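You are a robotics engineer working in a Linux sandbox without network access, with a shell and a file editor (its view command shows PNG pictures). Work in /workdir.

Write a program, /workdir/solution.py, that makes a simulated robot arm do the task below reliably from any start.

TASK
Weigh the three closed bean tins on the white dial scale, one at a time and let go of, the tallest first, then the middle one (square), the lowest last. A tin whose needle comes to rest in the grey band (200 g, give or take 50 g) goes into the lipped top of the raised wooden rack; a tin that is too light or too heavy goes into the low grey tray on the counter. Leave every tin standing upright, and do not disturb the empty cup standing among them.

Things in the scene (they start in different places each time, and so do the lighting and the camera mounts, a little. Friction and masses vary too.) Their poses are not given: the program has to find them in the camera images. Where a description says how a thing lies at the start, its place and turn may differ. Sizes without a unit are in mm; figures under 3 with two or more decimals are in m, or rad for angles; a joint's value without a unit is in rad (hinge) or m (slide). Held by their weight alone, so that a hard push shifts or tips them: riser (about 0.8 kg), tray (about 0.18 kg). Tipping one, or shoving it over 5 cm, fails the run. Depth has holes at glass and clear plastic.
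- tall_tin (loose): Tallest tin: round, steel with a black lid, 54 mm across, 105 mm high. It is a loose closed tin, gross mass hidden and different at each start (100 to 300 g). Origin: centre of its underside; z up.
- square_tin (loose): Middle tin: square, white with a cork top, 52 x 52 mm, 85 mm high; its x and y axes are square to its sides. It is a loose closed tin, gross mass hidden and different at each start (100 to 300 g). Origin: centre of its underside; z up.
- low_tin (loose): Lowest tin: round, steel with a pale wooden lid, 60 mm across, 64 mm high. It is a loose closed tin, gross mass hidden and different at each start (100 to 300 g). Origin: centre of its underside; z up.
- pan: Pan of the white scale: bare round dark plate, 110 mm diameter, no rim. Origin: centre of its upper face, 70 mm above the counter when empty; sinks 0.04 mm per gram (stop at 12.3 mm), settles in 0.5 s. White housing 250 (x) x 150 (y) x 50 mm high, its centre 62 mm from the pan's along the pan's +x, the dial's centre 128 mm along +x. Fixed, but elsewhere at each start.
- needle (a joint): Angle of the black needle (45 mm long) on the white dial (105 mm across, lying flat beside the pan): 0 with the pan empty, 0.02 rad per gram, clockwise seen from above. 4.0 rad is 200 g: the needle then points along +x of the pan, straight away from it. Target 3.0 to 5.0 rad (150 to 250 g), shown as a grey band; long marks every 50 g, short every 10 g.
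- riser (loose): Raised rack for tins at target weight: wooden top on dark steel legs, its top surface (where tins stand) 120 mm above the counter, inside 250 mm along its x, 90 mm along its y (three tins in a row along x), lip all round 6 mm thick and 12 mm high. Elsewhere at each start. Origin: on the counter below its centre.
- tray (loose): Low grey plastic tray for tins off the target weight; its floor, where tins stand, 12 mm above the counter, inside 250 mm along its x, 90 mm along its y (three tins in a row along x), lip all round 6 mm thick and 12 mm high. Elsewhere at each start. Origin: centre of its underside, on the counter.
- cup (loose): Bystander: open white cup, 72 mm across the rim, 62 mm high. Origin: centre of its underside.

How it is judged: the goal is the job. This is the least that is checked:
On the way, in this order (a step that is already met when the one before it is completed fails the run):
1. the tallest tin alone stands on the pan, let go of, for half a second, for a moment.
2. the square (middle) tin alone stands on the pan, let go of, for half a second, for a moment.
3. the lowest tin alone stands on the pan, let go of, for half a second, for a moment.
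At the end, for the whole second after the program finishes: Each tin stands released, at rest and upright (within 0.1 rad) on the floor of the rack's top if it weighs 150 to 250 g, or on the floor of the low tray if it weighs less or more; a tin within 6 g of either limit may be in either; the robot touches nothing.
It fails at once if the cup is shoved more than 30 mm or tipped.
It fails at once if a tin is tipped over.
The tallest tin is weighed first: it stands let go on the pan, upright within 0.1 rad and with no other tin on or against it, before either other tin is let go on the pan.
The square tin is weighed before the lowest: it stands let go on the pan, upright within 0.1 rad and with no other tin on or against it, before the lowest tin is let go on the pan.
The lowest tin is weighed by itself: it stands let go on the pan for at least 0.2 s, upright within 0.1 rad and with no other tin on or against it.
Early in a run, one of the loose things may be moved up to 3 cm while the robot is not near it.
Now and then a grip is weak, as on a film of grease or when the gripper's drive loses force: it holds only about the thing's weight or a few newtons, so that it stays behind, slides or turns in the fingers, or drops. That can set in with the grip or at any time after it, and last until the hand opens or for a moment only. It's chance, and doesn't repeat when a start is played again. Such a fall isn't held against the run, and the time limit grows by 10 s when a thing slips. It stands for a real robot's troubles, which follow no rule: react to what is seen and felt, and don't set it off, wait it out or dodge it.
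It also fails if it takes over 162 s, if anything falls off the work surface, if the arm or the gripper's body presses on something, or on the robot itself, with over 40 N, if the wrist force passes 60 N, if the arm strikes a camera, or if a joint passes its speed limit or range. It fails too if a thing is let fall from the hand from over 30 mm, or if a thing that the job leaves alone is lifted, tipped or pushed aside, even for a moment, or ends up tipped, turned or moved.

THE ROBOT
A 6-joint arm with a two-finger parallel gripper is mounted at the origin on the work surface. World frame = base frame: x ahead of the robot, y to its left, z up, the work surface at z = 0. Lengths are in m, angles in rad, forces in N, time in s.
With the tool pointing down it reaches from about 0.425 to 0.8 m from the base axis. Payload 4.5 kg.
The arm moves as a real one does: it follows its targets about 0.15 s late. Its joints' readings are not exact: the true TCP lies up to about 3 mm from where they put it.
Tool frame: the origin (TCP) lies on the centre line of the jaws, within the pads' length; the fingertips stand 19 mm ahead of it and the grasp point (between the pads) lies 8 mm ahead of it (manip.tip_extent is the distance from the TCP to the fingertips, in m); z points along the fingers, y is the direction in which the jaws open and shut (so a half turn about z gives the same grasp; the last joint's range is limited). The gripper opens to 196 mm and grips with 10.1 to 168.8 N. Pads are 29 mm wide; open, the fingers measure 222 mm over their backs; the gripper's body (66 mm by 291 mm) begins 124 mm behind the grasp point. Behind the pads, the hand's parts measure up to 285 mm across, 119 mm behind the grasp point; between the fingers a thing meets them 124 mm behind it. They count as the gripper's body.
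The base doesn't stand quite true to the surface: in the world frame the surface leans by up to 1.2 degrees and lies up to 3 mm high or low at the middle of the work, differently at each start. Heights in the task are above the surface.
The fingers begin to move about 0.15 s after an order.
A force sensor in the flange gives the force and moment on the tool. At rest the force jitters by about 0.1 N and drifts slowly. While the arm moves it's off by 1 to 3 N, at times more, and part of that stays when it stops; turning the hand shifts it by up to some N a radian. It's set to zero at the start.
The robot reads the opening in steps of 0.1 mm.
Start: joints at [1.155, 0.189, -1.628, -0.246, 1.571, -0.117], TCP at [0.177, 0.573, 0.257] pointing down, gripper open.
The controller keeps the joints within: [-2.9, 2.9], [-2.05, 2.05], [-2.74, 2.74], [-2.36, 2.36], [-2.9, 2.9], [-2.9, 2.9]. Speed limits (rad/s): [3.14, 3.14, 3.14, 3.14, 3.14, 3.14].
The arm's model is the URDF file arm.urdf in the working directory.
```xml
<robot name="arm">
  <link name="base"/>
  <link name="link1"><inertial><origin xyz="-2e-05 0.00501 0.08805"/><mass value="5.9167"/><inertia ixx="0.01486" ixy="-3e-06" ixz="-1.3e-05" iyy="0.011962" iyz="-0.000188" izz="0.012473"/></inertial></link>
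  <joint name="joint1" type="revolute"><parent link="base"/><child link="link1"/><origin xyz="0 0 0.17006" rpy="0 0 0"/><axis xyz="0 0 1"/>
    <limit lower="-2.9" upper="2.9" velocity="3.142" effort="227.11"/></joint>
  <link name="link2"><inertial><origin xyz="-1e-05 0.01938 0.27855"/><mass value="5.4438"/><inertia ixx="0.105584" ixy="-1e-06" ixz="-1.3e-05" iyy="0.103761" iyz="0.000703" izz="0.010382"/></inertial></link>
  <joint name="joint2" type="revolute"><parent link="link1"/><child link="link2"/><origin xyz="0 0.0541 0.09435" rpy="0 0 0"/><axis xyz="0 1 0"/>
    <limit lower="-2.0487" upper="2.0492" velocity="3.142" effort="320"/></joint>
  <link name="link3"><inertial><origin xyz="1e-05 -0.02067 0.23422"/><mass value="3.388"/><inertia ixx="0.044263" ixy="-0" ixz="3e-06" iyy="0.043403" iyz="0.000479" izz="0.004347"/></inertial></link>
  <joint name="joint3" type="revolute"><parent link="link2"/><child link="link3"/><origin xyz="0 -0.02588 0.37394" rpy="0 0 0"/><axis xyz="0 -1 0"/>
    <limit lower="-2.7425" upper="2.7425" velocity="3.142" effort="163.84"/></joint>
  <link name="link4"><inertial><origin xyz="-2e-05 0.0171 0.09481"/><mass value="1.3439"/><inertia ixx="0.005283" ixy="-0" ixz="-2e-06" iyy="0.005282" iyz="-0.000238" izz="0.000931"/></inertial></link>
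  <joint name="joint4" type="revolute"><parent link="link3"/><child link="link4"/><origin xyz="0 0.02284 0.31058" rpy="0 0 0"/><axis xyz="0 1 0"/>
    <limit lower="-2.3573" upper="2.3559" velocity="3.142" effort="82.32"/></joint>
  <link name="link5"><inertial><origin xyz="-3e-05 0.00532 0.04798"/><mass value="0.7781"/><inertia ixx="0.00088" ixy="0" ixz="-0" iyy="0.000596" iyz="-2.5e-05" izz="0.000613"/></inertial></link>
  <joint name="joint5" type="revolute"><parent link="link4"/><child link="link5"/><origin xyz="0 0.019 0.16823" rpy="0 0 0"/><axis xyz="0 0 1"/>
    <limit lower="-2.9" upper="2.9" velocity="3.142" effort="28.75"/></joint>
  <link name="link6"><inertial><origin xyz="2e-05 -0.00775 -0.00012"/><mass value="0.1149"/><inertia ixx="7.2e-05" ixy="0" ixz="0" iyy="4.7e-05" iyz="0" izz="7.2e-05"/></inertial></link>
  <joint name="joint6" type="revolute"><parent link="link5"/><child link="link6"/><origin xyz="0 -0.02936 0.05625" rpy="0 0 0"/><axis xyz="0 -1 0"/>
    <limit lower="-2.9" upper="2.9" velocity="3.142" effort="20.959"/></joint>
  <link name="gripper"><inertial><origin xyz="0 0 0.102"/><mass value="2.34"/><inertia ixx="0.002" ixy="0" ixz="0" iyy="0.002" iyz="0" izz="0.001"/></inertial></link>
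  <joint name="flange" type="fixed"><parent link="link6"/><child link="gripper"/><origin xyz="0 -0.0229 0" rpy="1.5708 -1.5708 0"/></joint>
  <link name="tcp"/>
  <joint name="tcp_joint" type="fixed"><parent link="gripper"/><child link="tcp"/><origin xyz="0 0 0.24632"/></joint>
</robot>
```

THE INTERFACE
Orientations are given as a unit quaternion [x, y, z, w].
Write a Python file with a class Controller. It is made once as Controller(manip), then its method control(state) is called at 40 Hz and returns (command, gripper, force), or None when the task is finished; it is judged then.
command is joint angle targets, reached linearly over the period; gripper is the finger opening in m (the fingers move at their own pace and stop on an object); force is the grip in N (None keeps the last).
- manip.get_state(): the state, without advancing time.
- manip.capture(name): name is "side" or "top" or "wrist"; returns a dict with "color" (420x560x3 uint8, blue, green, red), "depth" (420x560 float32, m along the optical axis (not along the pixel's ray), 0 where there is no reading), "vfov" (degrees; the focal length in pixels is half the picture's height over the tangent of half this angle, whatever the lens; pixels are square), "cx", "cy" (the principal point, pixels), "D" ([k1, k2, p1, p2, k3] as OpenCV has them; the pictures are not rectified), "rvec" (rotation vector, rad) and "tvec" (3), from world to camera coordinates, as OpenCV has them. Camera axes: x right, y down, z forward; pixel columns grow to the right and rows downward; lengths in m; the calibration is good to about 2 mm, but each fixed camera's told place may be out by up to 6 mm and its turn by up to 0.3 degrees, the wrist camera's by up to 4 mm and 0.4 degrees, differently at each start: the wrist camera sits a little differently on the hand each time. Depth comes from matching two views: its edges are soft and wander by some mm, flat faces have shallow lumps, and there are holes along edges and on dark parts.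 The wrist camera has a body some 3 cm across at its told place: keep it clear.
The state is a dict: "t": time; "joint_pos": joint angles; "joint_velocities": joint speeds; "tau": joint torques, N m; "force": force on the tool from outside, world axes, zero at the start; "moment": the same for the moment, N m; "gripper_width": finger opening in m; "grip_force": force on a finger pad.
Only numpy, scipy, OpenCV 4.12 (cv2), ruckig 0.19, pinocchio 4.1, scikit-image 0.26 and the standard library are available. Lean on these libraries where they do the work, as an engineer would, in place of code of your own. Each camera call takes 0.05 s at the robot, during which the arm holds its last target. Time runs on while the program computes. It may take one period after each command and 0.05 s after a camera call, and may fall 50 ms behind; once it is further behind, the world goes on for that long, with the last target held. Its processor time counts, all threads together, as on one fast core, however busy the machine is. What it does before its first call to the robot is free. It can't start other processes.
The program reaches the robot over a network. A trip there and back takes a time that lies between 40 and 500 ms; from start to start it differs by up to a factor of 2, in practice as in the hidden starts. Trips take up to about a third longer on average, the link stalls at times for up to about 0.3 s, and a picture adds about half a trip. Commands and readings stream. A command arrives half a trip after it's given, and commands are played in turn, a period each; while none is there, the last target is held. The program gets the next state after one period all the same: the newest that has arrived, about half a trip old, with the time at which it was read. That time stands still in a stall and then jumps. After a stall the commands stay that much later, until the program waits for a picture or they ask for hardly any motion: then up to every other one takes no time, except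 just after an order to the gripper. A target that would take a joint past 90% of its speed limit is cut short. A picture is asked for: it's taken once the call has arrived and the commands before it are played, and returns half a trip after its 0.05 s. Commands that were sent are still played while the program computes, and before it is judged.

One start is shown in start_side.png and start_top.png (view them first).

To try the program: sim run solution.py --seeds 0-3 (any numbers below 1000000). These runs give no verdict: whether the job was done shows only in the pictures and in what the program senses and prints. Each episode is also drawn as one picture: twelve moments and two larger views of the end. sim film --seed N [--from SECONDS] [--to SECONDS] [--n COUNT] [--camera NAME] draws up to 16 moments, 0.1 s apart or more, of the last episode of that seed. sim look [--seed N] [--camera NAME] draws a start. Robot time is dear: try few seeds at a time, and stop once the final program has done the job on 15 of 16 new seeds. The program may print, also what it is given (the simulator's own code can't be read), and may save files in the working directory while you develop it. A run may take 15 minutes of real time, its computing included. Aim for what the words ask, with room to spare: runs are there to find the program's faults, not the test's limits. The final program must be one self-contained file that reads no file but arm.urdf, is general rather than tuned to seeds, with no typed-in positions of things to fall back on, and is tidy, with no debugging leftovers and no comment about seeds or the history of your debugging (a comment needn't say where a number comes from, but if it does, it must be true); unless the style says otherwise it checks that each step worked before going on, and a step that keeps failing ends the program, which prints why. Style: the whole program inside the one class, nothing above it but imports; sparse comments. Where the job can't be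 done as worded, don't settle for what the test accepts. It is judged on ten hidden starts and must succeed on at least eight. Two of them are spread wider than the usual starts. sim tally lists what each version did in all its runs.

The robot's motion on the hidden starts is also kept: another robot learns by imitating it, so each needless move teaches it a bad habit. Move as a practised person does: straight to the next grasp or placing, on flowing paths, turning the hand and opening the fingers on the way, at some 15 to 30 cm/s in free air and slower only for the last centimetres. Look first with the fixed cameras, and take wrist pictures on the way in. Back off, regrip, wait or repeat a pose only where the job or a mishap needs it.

View /workdir/start_side.png

View /workdir/start_top.png

```bash
cd /workdir; ls -la; sim --help; cat arm.urdf | head -5; nproc; python3 -c "import sys;print(sys.version)"
```

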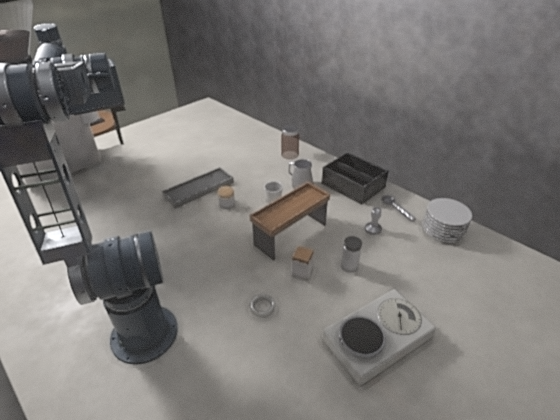

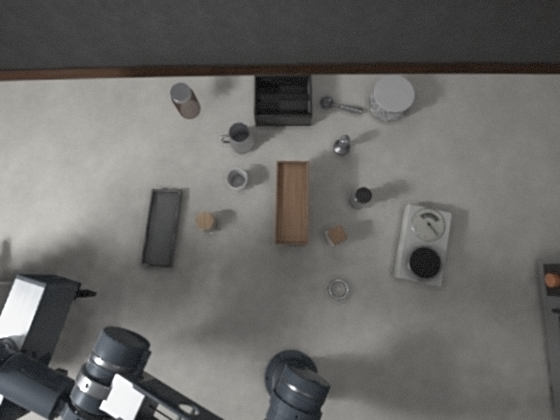

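```text
total 616
drwxr-xr-x  3 agent agent   4096 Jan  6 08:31 .
drwxr-xr-x 23 root  root    4096 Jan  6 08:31 ..
-rw-r--r--  1 agent agent   3059 Jan  1  1970 arm.urdf
drwxr-xr-x  2 agent agent   4096 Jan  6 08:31 pics
-rw-r--r--  1 agent agent 314041 Jan  1  1970 start_side.png
-rw-r--r--  1 agent agent 296234 Jan  1  1970 start_top.png
usage: sim [-h] {run,look,film,tally} ...

positional arguments:
  {run,look,film,tally}

options:
  -h, --help            show this help message and exit
<robot name="arm">
  <link name="base"/>
  <link name="link1"><inertial><origin xyz="-2e-05 0.00501 0.08805"/><mass value="5.9167"/><inertia ixx="0.01486" ixy="-3e-06" ixz="-1.3e-05" iyy="0.011962" iyz="-0.000188" izz="0.012473"/></inertial></link>
  <joint name="joint1" type="revolute"><parent link="base"/><child link="link1"/><origin xyz="0 0 0.17006" rpy="0 0 0"/><axis xyz="0 0 1"/>
    <limit lower="-2.9" upper="2.9" velocity="3.142" effort="227.11"/></joint>
4
3.13.15 (main, Aug  5 2026, 12:25:43) [GCC 15.3.0]
```

```bash
cd /workdir; sim run --help; sim look --help; sim film --help; sim tally --help; ls pics; python3 -c "import matplotlib; print(matplotlib.__version__)"; pip list 2>/dev/null
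```

```text
usage: sim run [-h] [--seeds SEEDS] [--film] program

positional arguments:
  program

options:
  -h, --help     show this help message and exit
  --seeds SEEDS
  --film
usage: sim look [-h] [--seed SEED] [--camera CAMERA]

options:
  -h, --help       show this help message and exit
  --seed SEED
  --camera CAMERA
usage: sim film [-h] [--seed SEED] [--from START] [--to STOP] [--n N]
                [--camera CAMERA]

options:
  -h, --help       show this help message and exit
  --seed SEED
  --from START
  --to STOP
  --n N
  --camera CAMERA
usage: sim tally [-h] [program]

positional arguments:
  program

options:
  -h, --help  show this help message and exit
Traceback (most recent call last):
  File "<string>", line 1, in <module>
    import matplotlib; print(matplotlib.__version__)
    ^^^^^^^^^^^^^^^^^
ModuleNotFoundError: No module named 'matplotlib'
```

```bash
cd /workdir; for s in 1 2 3 4 5 6; do sim look --seed $s --camera top; done; sim look --seed 1 --camera wrist; ls pics
```

```text
picture: /workdir/pics/look_1.png
picture: /workdir/pics/look_2.png
picture: /workdir/pics/look_3.png
picture: /workdir/pics/look_4.png
picture: /workdir/pics/look_5.png
picture: /workdir/pics/look_6.png
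picture: /workdir/pics/look_7.png
look_1.png
look_2.png
look_3.png
look_4.png
look_5.png
look_6.png
look_7.png
```

```bash
cd /workdir; python3 -c "
import cv2,numpy as np
im=[cv2.imread(f'pics/look_{i}.png') for i in range(1,8)]
print([i.shape for i in im])
im=[cv2.resize(i,(560,420)) for i in im]
im+= [im[0]*0]*2
cv2.imwrite('/tmp/m.png',np.vstack([np.hstack(im[i:i+3]) for i in (0,3,6)]))"
```

View /tmp/m.png

```text
[(420, 560, 3), (420, 560, 3), (420, 560, 3), (420, 560, 3), (420, 560, 3), (420, 560, 3), (420, 560, 3)]
```

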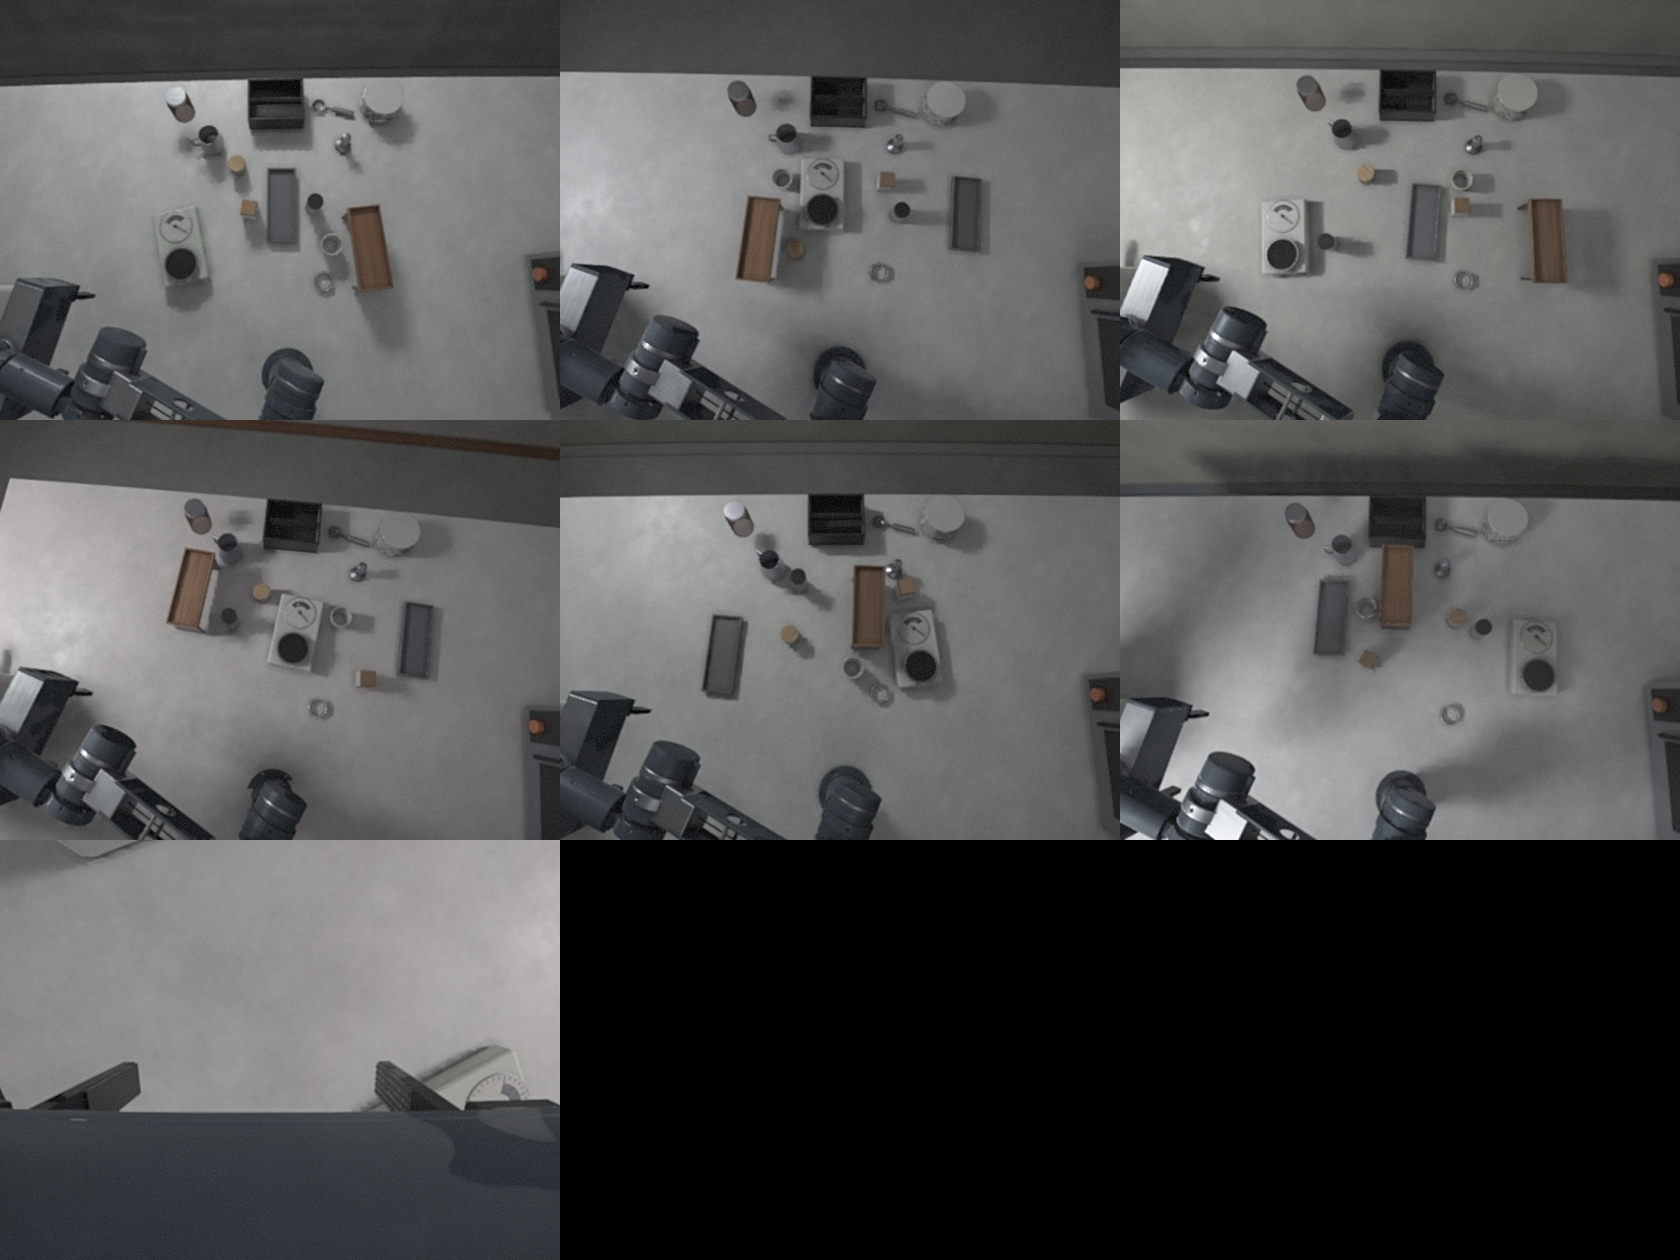

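```bash
cd /workdir; mkdir -p data; cat > grab.py <<'E'
import pickle, time, numpy as np
class Controller:
    def __init__(self, manip):
        self.m = manip
    def control(self, s):
        d = {'state': s}
        for n in ('top','side','wrist'):
            d[n] = self.m.capture(n)
            print(n, self.m.get_state()['t'])
        name = 'data/g_%d.pkl' % time.time_ns()
        pickle.dump(d, open(name,'wb'))
        print(name, [a for a in dir(self.m) if not a.startswith('_')], self.m.tip_extent)
        return None
E
time sim run grab.py --seeds 0-11; ls data
```

```text
seed 0: ran (1.68 s)
  peaks (forces smoothed over 0.04 s; joint_speed as a share of its limit): {'wrist_N': 0.03, 'joint_speed': 0.0}
  printed:
    top 0.1083
    side 0.225
    wrist 0.3583
    data/g_1799224445205079225.pkl ['PlanningError', 'capture', 'get_state', 'tip_extent'] 0.019
seed 1: ran (1.72 s)
  peaks (forces smoothed over 0.04 s; joint_speed as a share of its limit): {'wrist_N': 0.03, 'joint_speed': 0.0}
  printed:
    top 0.1083
    side 0.2417
    wrist 0.3917
    data/g_1799224444435067749.pkl ['PlanningError', 'capture', 'get_state', 'tip_extent'] 0.019
seed 2: ran (1.79 s)
  peaks (forces smoothed over 0.04 s; joint_speed as a share of its limit): {'wrist_N': 0.03, 'joint_speed': 0.0}
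  printed:
    top 0.2167
    side 0.3417
    wrist 0.4667
    data/g_1799224444699673917.pkl ['PlanningError', 'capture', 'get_state', 'tip_extent'] 0.019
seed 3: ran (1.69 s)
  peaks (forces smoothed over 0.04 s; joint_speed as a share of its limit): {'wrist_N': 0.03, 'joint_speed': 0.0}
  printed:
    top 0.1083
    side 0.2333
    wrist 0.3667
    data/g_1799224445182593821.pkl ['PlanningError', 'capture', 'get_state', 'tip_extent'] 0.019
seed 4: ran (1.65 s)
  peaks (forces smoothed over 0.04 s; joint_speed as a share of its limit): {'wrist_N': 0.04, 'joint_speed': 0.0}
  printed:
    top 0.1083
    side 0.2083
    wrist 0.325
    data/g_1799224451938194663.pkl ['PlanningError', 'capture', 'get_state', 'tip_extent'] 0.019
seed 5: ran (1.82 s)
  peaks (forces smoothed over 0.04 s; joint_speed as a share of its limit): {'wrist_N': 0.04, 'joint_speed': 0.0}
  printed:
    top 0.1
    side 0.375
    wrist 0.5
    data/g_1799224452774124451.pkl ['PlanningError', 'capture', 'get_state', 'tip_extent'] 0.019
seed 6: ran (1.7 s)
  peaks (forces smoothed over 0.04 s; joint_speed as a share of its limit): {'wrist_N': 0.05, 'joint_speed': 0.0}
  printed:
    top 0.0917
    side 0.2667
    wrist 0.3833
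    data/g_1799224452117860044.pkl ['PlanningError', 'capture', 'get_state', 'tip_extent'] 0.019
seed 7: ran (1.64 s)
  peaks (forces smoothed over 0.04 s; joint_speed as a share of its limit): {'wrist_N': 0.03, 'joint_speed': 0.0}
  printed:
    top 0.0833
    side 0.2167
    wrist 0.325
    data/g_1799224455394481910.pkl ['PlanningError', 'capture', 'get_state', 'tip_extent'] 0.019
seed 8: ran (1.65 s)
  peaks (forces smoothed over 0.04 s; joint_speed as a share of its limit): {'wrist_N': 0.03, 'joint_speed': 0.0}
  printed:
    top 0.1083
    side 0.225
    wrist 0.325
    data/g_1799224461303583915.pkl ['PlanningError', 'capture', 'get_state', 'tip_extent'] 0.019
seed 9: ran (1.64 s)
  peaks (forces smoothed over 0.04 s; joint_speed as a share of its limit): {'wrist_N': 0.03, 'joint_speed': 0.0}
  printed:
    top 0.1
    side 0.2
    wrist 0.325
    data/g_1799224460475098711.pkl ['PlanningError', 'capture', 'get_state', 'tip_extent'] 0.019
seed 10: ran (1.64 s)
  peaks (forces smoothed over 0.04 s; joint_speed as a share of its limit): {'wrist_N': 0.05, 'joint_speed': 0.0}
  printed:
    top 0.0833
    side 0.2
    wrist 0.325
    data/g_1799224462029839321.pkl ['PlanningError', 'capture', 'get_state', 'tip_extent'] 0.019
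seed 11: ran (1.64 s)
  peaks (forces smoothed over 0.04 s; joint_speed as a share of its limit): {'wrist_N': 0.03, 'joint_speed': 0.0}
  printed:
    top 0.1
    side 0.2167
    wrist 0.325
    data/g_1799224465098473364.pkl ['PlanningError', 'capture', 'get_state', 'tip_extent'] 0.019
12 run
g_1799224444435067749.pkl
g_1799224444699673917.pkl
g_1799224445182593821.pkl
g_1799224445205079225.pkl
g_1799224451938194663.pkl
g_1799224452117860044.pkl
g_1799224452774124451.pkl
g_1799224455394481910.pkl
g_1799224460475098711.pkl
g_1799224461303583915.pkl
g_1799224462029839321.pkl
g_1799224465098473364.pkl

real	0m31.511s
user	0m0.070s
sys	0m0.020s
```

```bash
cd /workdir/data; mv g_1799224445205079225.pkl s0.pkl; mv g_1799224444435067749.pkl s1.pkl; mv g_1799224444699673917.pkl s2.pkl; mv g_1799224445182593821.pkl s3.pkl; mv g_1799224451938194663.pkl s4.pkl; mv g_1799224452774124451.pkl s5.pkl; mv g_1799224452117860044.pkl s6.pkl; mv g_1799224455394481910.pkl s7.pkl; mv g_1799224461303583915.pkl s8.pkl; mv g_1799224460475098711.pkl s9.pkl; mv g_1799224462029839321.pkl s10.pkl; mv g_1799224465098473364.pkl s11.pkl
cd ..; mkdir -p dev; cat > dev/u.py <<'E'
import pickle, numpy as np, cv2, pinocchio as pin
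np.set_printoptions(precision=4, suppress=True, linewidth=160)
def load(i): return pickle.load(open(f'/workdir/data/s{i}.pkl','rb'))
def Kof(c):
    f=210/np.tan(np.radians(c['vfov'])/2)
    return np.array([[f,0,c['cx']],[0,f,c['cy']],[0,0,1]])
def cloud(c):
    u,v=np.meshgrid(np.arange(560.),np.arange(420.))
    n=cv2.undistortPoints(np.stack([u,v],-1).reshape(-1,1,2),Kof(c),np.array(c['D'])).reshape(420,560,2)
    P=np.dstack([n,np.ones((420,560))])*c['depth'][...,None]
    R=cv2.Rodrigues(np.array(c['rvec'],float))[0]
    return (P-np.array(c['tvec']))@R
def campose(c):
    R=cv2.Rodrigues(np.array(c['rvec'],float))[0]
    return R.T,-R.T@np.array(c['tvec'])
M=pin.buildModelFromUrdf('/workdir/arm.urdf'); Dt=M.createData(); F=M.getFrameId('tcp')
def fk(q):
    pin.framesForwardKinematics(M,Dt,np.array(q,float)); return Dt.oMf[F].rotation.copy(),Dt.oMf[F].translation.copy()
E
cat > dev/a.py <<'E'
from u import *
for i in range(4):
    d=load(i)
    if i==0: print(d['state'])
    for n in ('top','side','wrist'):
        c=d[n]; R,p=campose(c)
        print(i,n,c['vfov'],c['cx'],c['cy'],np.array(c['D']),p,R[:,2], list(c.keys()) if i==0 else '')
    Rt,pt=fk(d['state']['joint_pos'])
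    print(Rt,pt,'\n',Rt.T@(p-pt),'\n',Rt.T@R)
d=load(0)
rows=[]
for n in ('top','side','wrist'):
    c=d[n];P=cloud(c)
    z=cv2.applyColorMap(np.clip((P[...,2]+.02)/.18*255,0,255).astype('u1'),cv2.COLORMAP_TURBO); z[c['depth']==0]=0
    rows.append(np.hstack([c['color'],z]))
cv2.imwrite('/tmp/m.png',cv2.resize(np.vstack(rows),None,fx=1.5,fy=1.5,interpolation=cv2.INTER_NEAREST))
E
cd dev; python3 a.py
```

View /tmp/m.png

```text
{'t': 0.0, 'joint_pos': array([ 1.155 ,  0.1889, -1.6287, -0.2456,  1.5708, -0.1171]), 'joint_velocities': array([ 0.0004, -0.0009, -0.0012, -0.0002, -0.0006, -0.0002]), 'tau': array([ -0.113 , -43.1641,  29.1277,  -8.1655,  -0.0287,   0.0028]), 'force': array([0., 0., 0.]), 'moment': array([-0.0001, -0.0008,  0.0005]), 'grip_force': 0.0, 'gripper_width': 0.196524}
0 top 60.440613904821305 277.8666036420612 208.35541802801012 [-0.0311  0.      0.      0.      0.    ] [0.3148 0.0034 1.2212] [ 0.1884  0.0079 -0.9821] ['color', 'depth', 'vfov', 'cx', 'cy', 'D', 'rvec', 'tvec']
0 side 57.76554975364499 279.6947224839266 208.04518548699426 [-0.0112  0.      0.      0.      0.    ] [-0.1501 -0.6567  0.8381] [ 0.5586  0.5455 -0.6248] ['color', 'depth', 'vfov', 'cx', 'cy', 'D', 'rvec', 'tvec']
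0 wrist 68.52046360136839 281.0162720333255 207.56891878715618 [-0.0716  0.      0.      0.      0.    ] [0.2164 0.6399 0.484 ] [-0.0635 -0.2013 -0.9775] ['color', 'depth', 'vfov', 'cx', 'cy', 'D', 'rvec', 'tvec']
[[ 0.2943  0.9557 -0.0005]
 [ 0.9557 -0.2943 -0.0011]
 [-0.0012 -0.0001 -1.    ]] [0.1765 0.5731 0.257 ] 
 [ 0.0754  0.0185 -0.2271] 
 [[-0.0004 -0.9777 -0.2099]
 [ 1.     -0.0001 -0.0013]
 [ 0.0012 -0.2099  0.9777]]
1 top 60.440613904821305 277.8666036420612 208.35541802801012 [-0.0311  0.      0.      0.      0.    ] [0.3174 0.029  1.2431] [ 0.1804 -0.0003 -0.9836] 
1 side 57.76554975364499 279.6947224839266 208.04518548699426 [-0.0112  0.      0.      0.      0.    ] [-0.1365 -0.6321  0.8688] [ 0.5434  0.5326 -0.6489] 
1 wrist 68.52046360136839 281.0162720333255 207.56891878715618 [-0.0716  0.      0.      0.      0.    ] [0.2165 0.64   0.4837] [-0.0637 -0.2017 -0.9774] 
[[ 0.2944  0.9557 -0.0007]
 [ 0.9557 -0.2944 -0.0015]
 [-0.0016 -0.0002 -1.    ]] [0.1764 0.5731 0.2567] 
 [ 0.0754  0.0185 -0.2271] 
 [[-0.0004 -0.9777 -0.2099]
 [ 1.     -0.0001 -0.0013]
 [ 0.0012 -0.2099  0.9777]]
2 top 60.440613904821305 277.8666036420612 208.35541802801012 [-0.0311  0.      0.      0.      0.    ] [0.3039 0.0273 1.2437] [ 0.1958 -0.0105 -0.9806] 
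2 side 57.76554975364499 279.6947224839266 208.04518548699426 [-0.0112  0.      0.      0.      0.    ] [-0.1576 -0.6412  0.8667] [ 0.5658  0.5226 -0.6378] 
2 wrist 68.52046360136839 281.0162720333255 207.56891878715618 [-0.0716  0.      0.      0.      0.    ] [0.2164 0.6399 0.484 ] [-0.0635 -0.2013 -0.9775] 
[[ 0.2944  0.9557 -0.0005]
 [ 0.9557 -0.2944 -0.0011]
 [-0.0012 -0.0001 -1.    ]] [0.1764 0.5731 0.257 ] 
 [ 0.0754  0.0185 -0.2272] 
 [[-0.0004 -0.9777 -0.2098]
 [ 1.     -0.0001 -0.0013]
 [ 0.0013 -0.2098  0.9777]]
3 top 60.440613904821305 277.8666036420612 208.35541802801012 [-0.0311  0.      0.      0.      0.    ] [0.2967 0.0206 1.2391] [ 0.1826  0.0155 -0.9831] 
3 side 57.76554975364499 279.6947224839266 208.04518548699426 [-0.0112  0.      0.      0.      0.    ] [-0.1874 -0.6283  0.8232] [ 0.5861  0.5269 -0.6155] 
3 wrist 68.52046360136839 281.0162720333255 207.56891878715618 [-0.0716  0.      0.      0.      0.    ] [0.2164 0.6399 0.484 ] [-0.0635 -0.2013 -0.9775] 
[[ 0.2944  0.9557 -0.0006]
 [ 0.9557 -0.2944 -0.0011]
 [-0.0012 -0.0002 -1.    ]] [0.1764 0.5731 0.2569] 
 [ 0.0754  0.0185 -0.2272] 
 [[-0.0004 -0.9777 -0.2098]
 [ 1.     -0.0001 -0.0012]
 [ 0.0012 -0.2098  0.9777]]
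```

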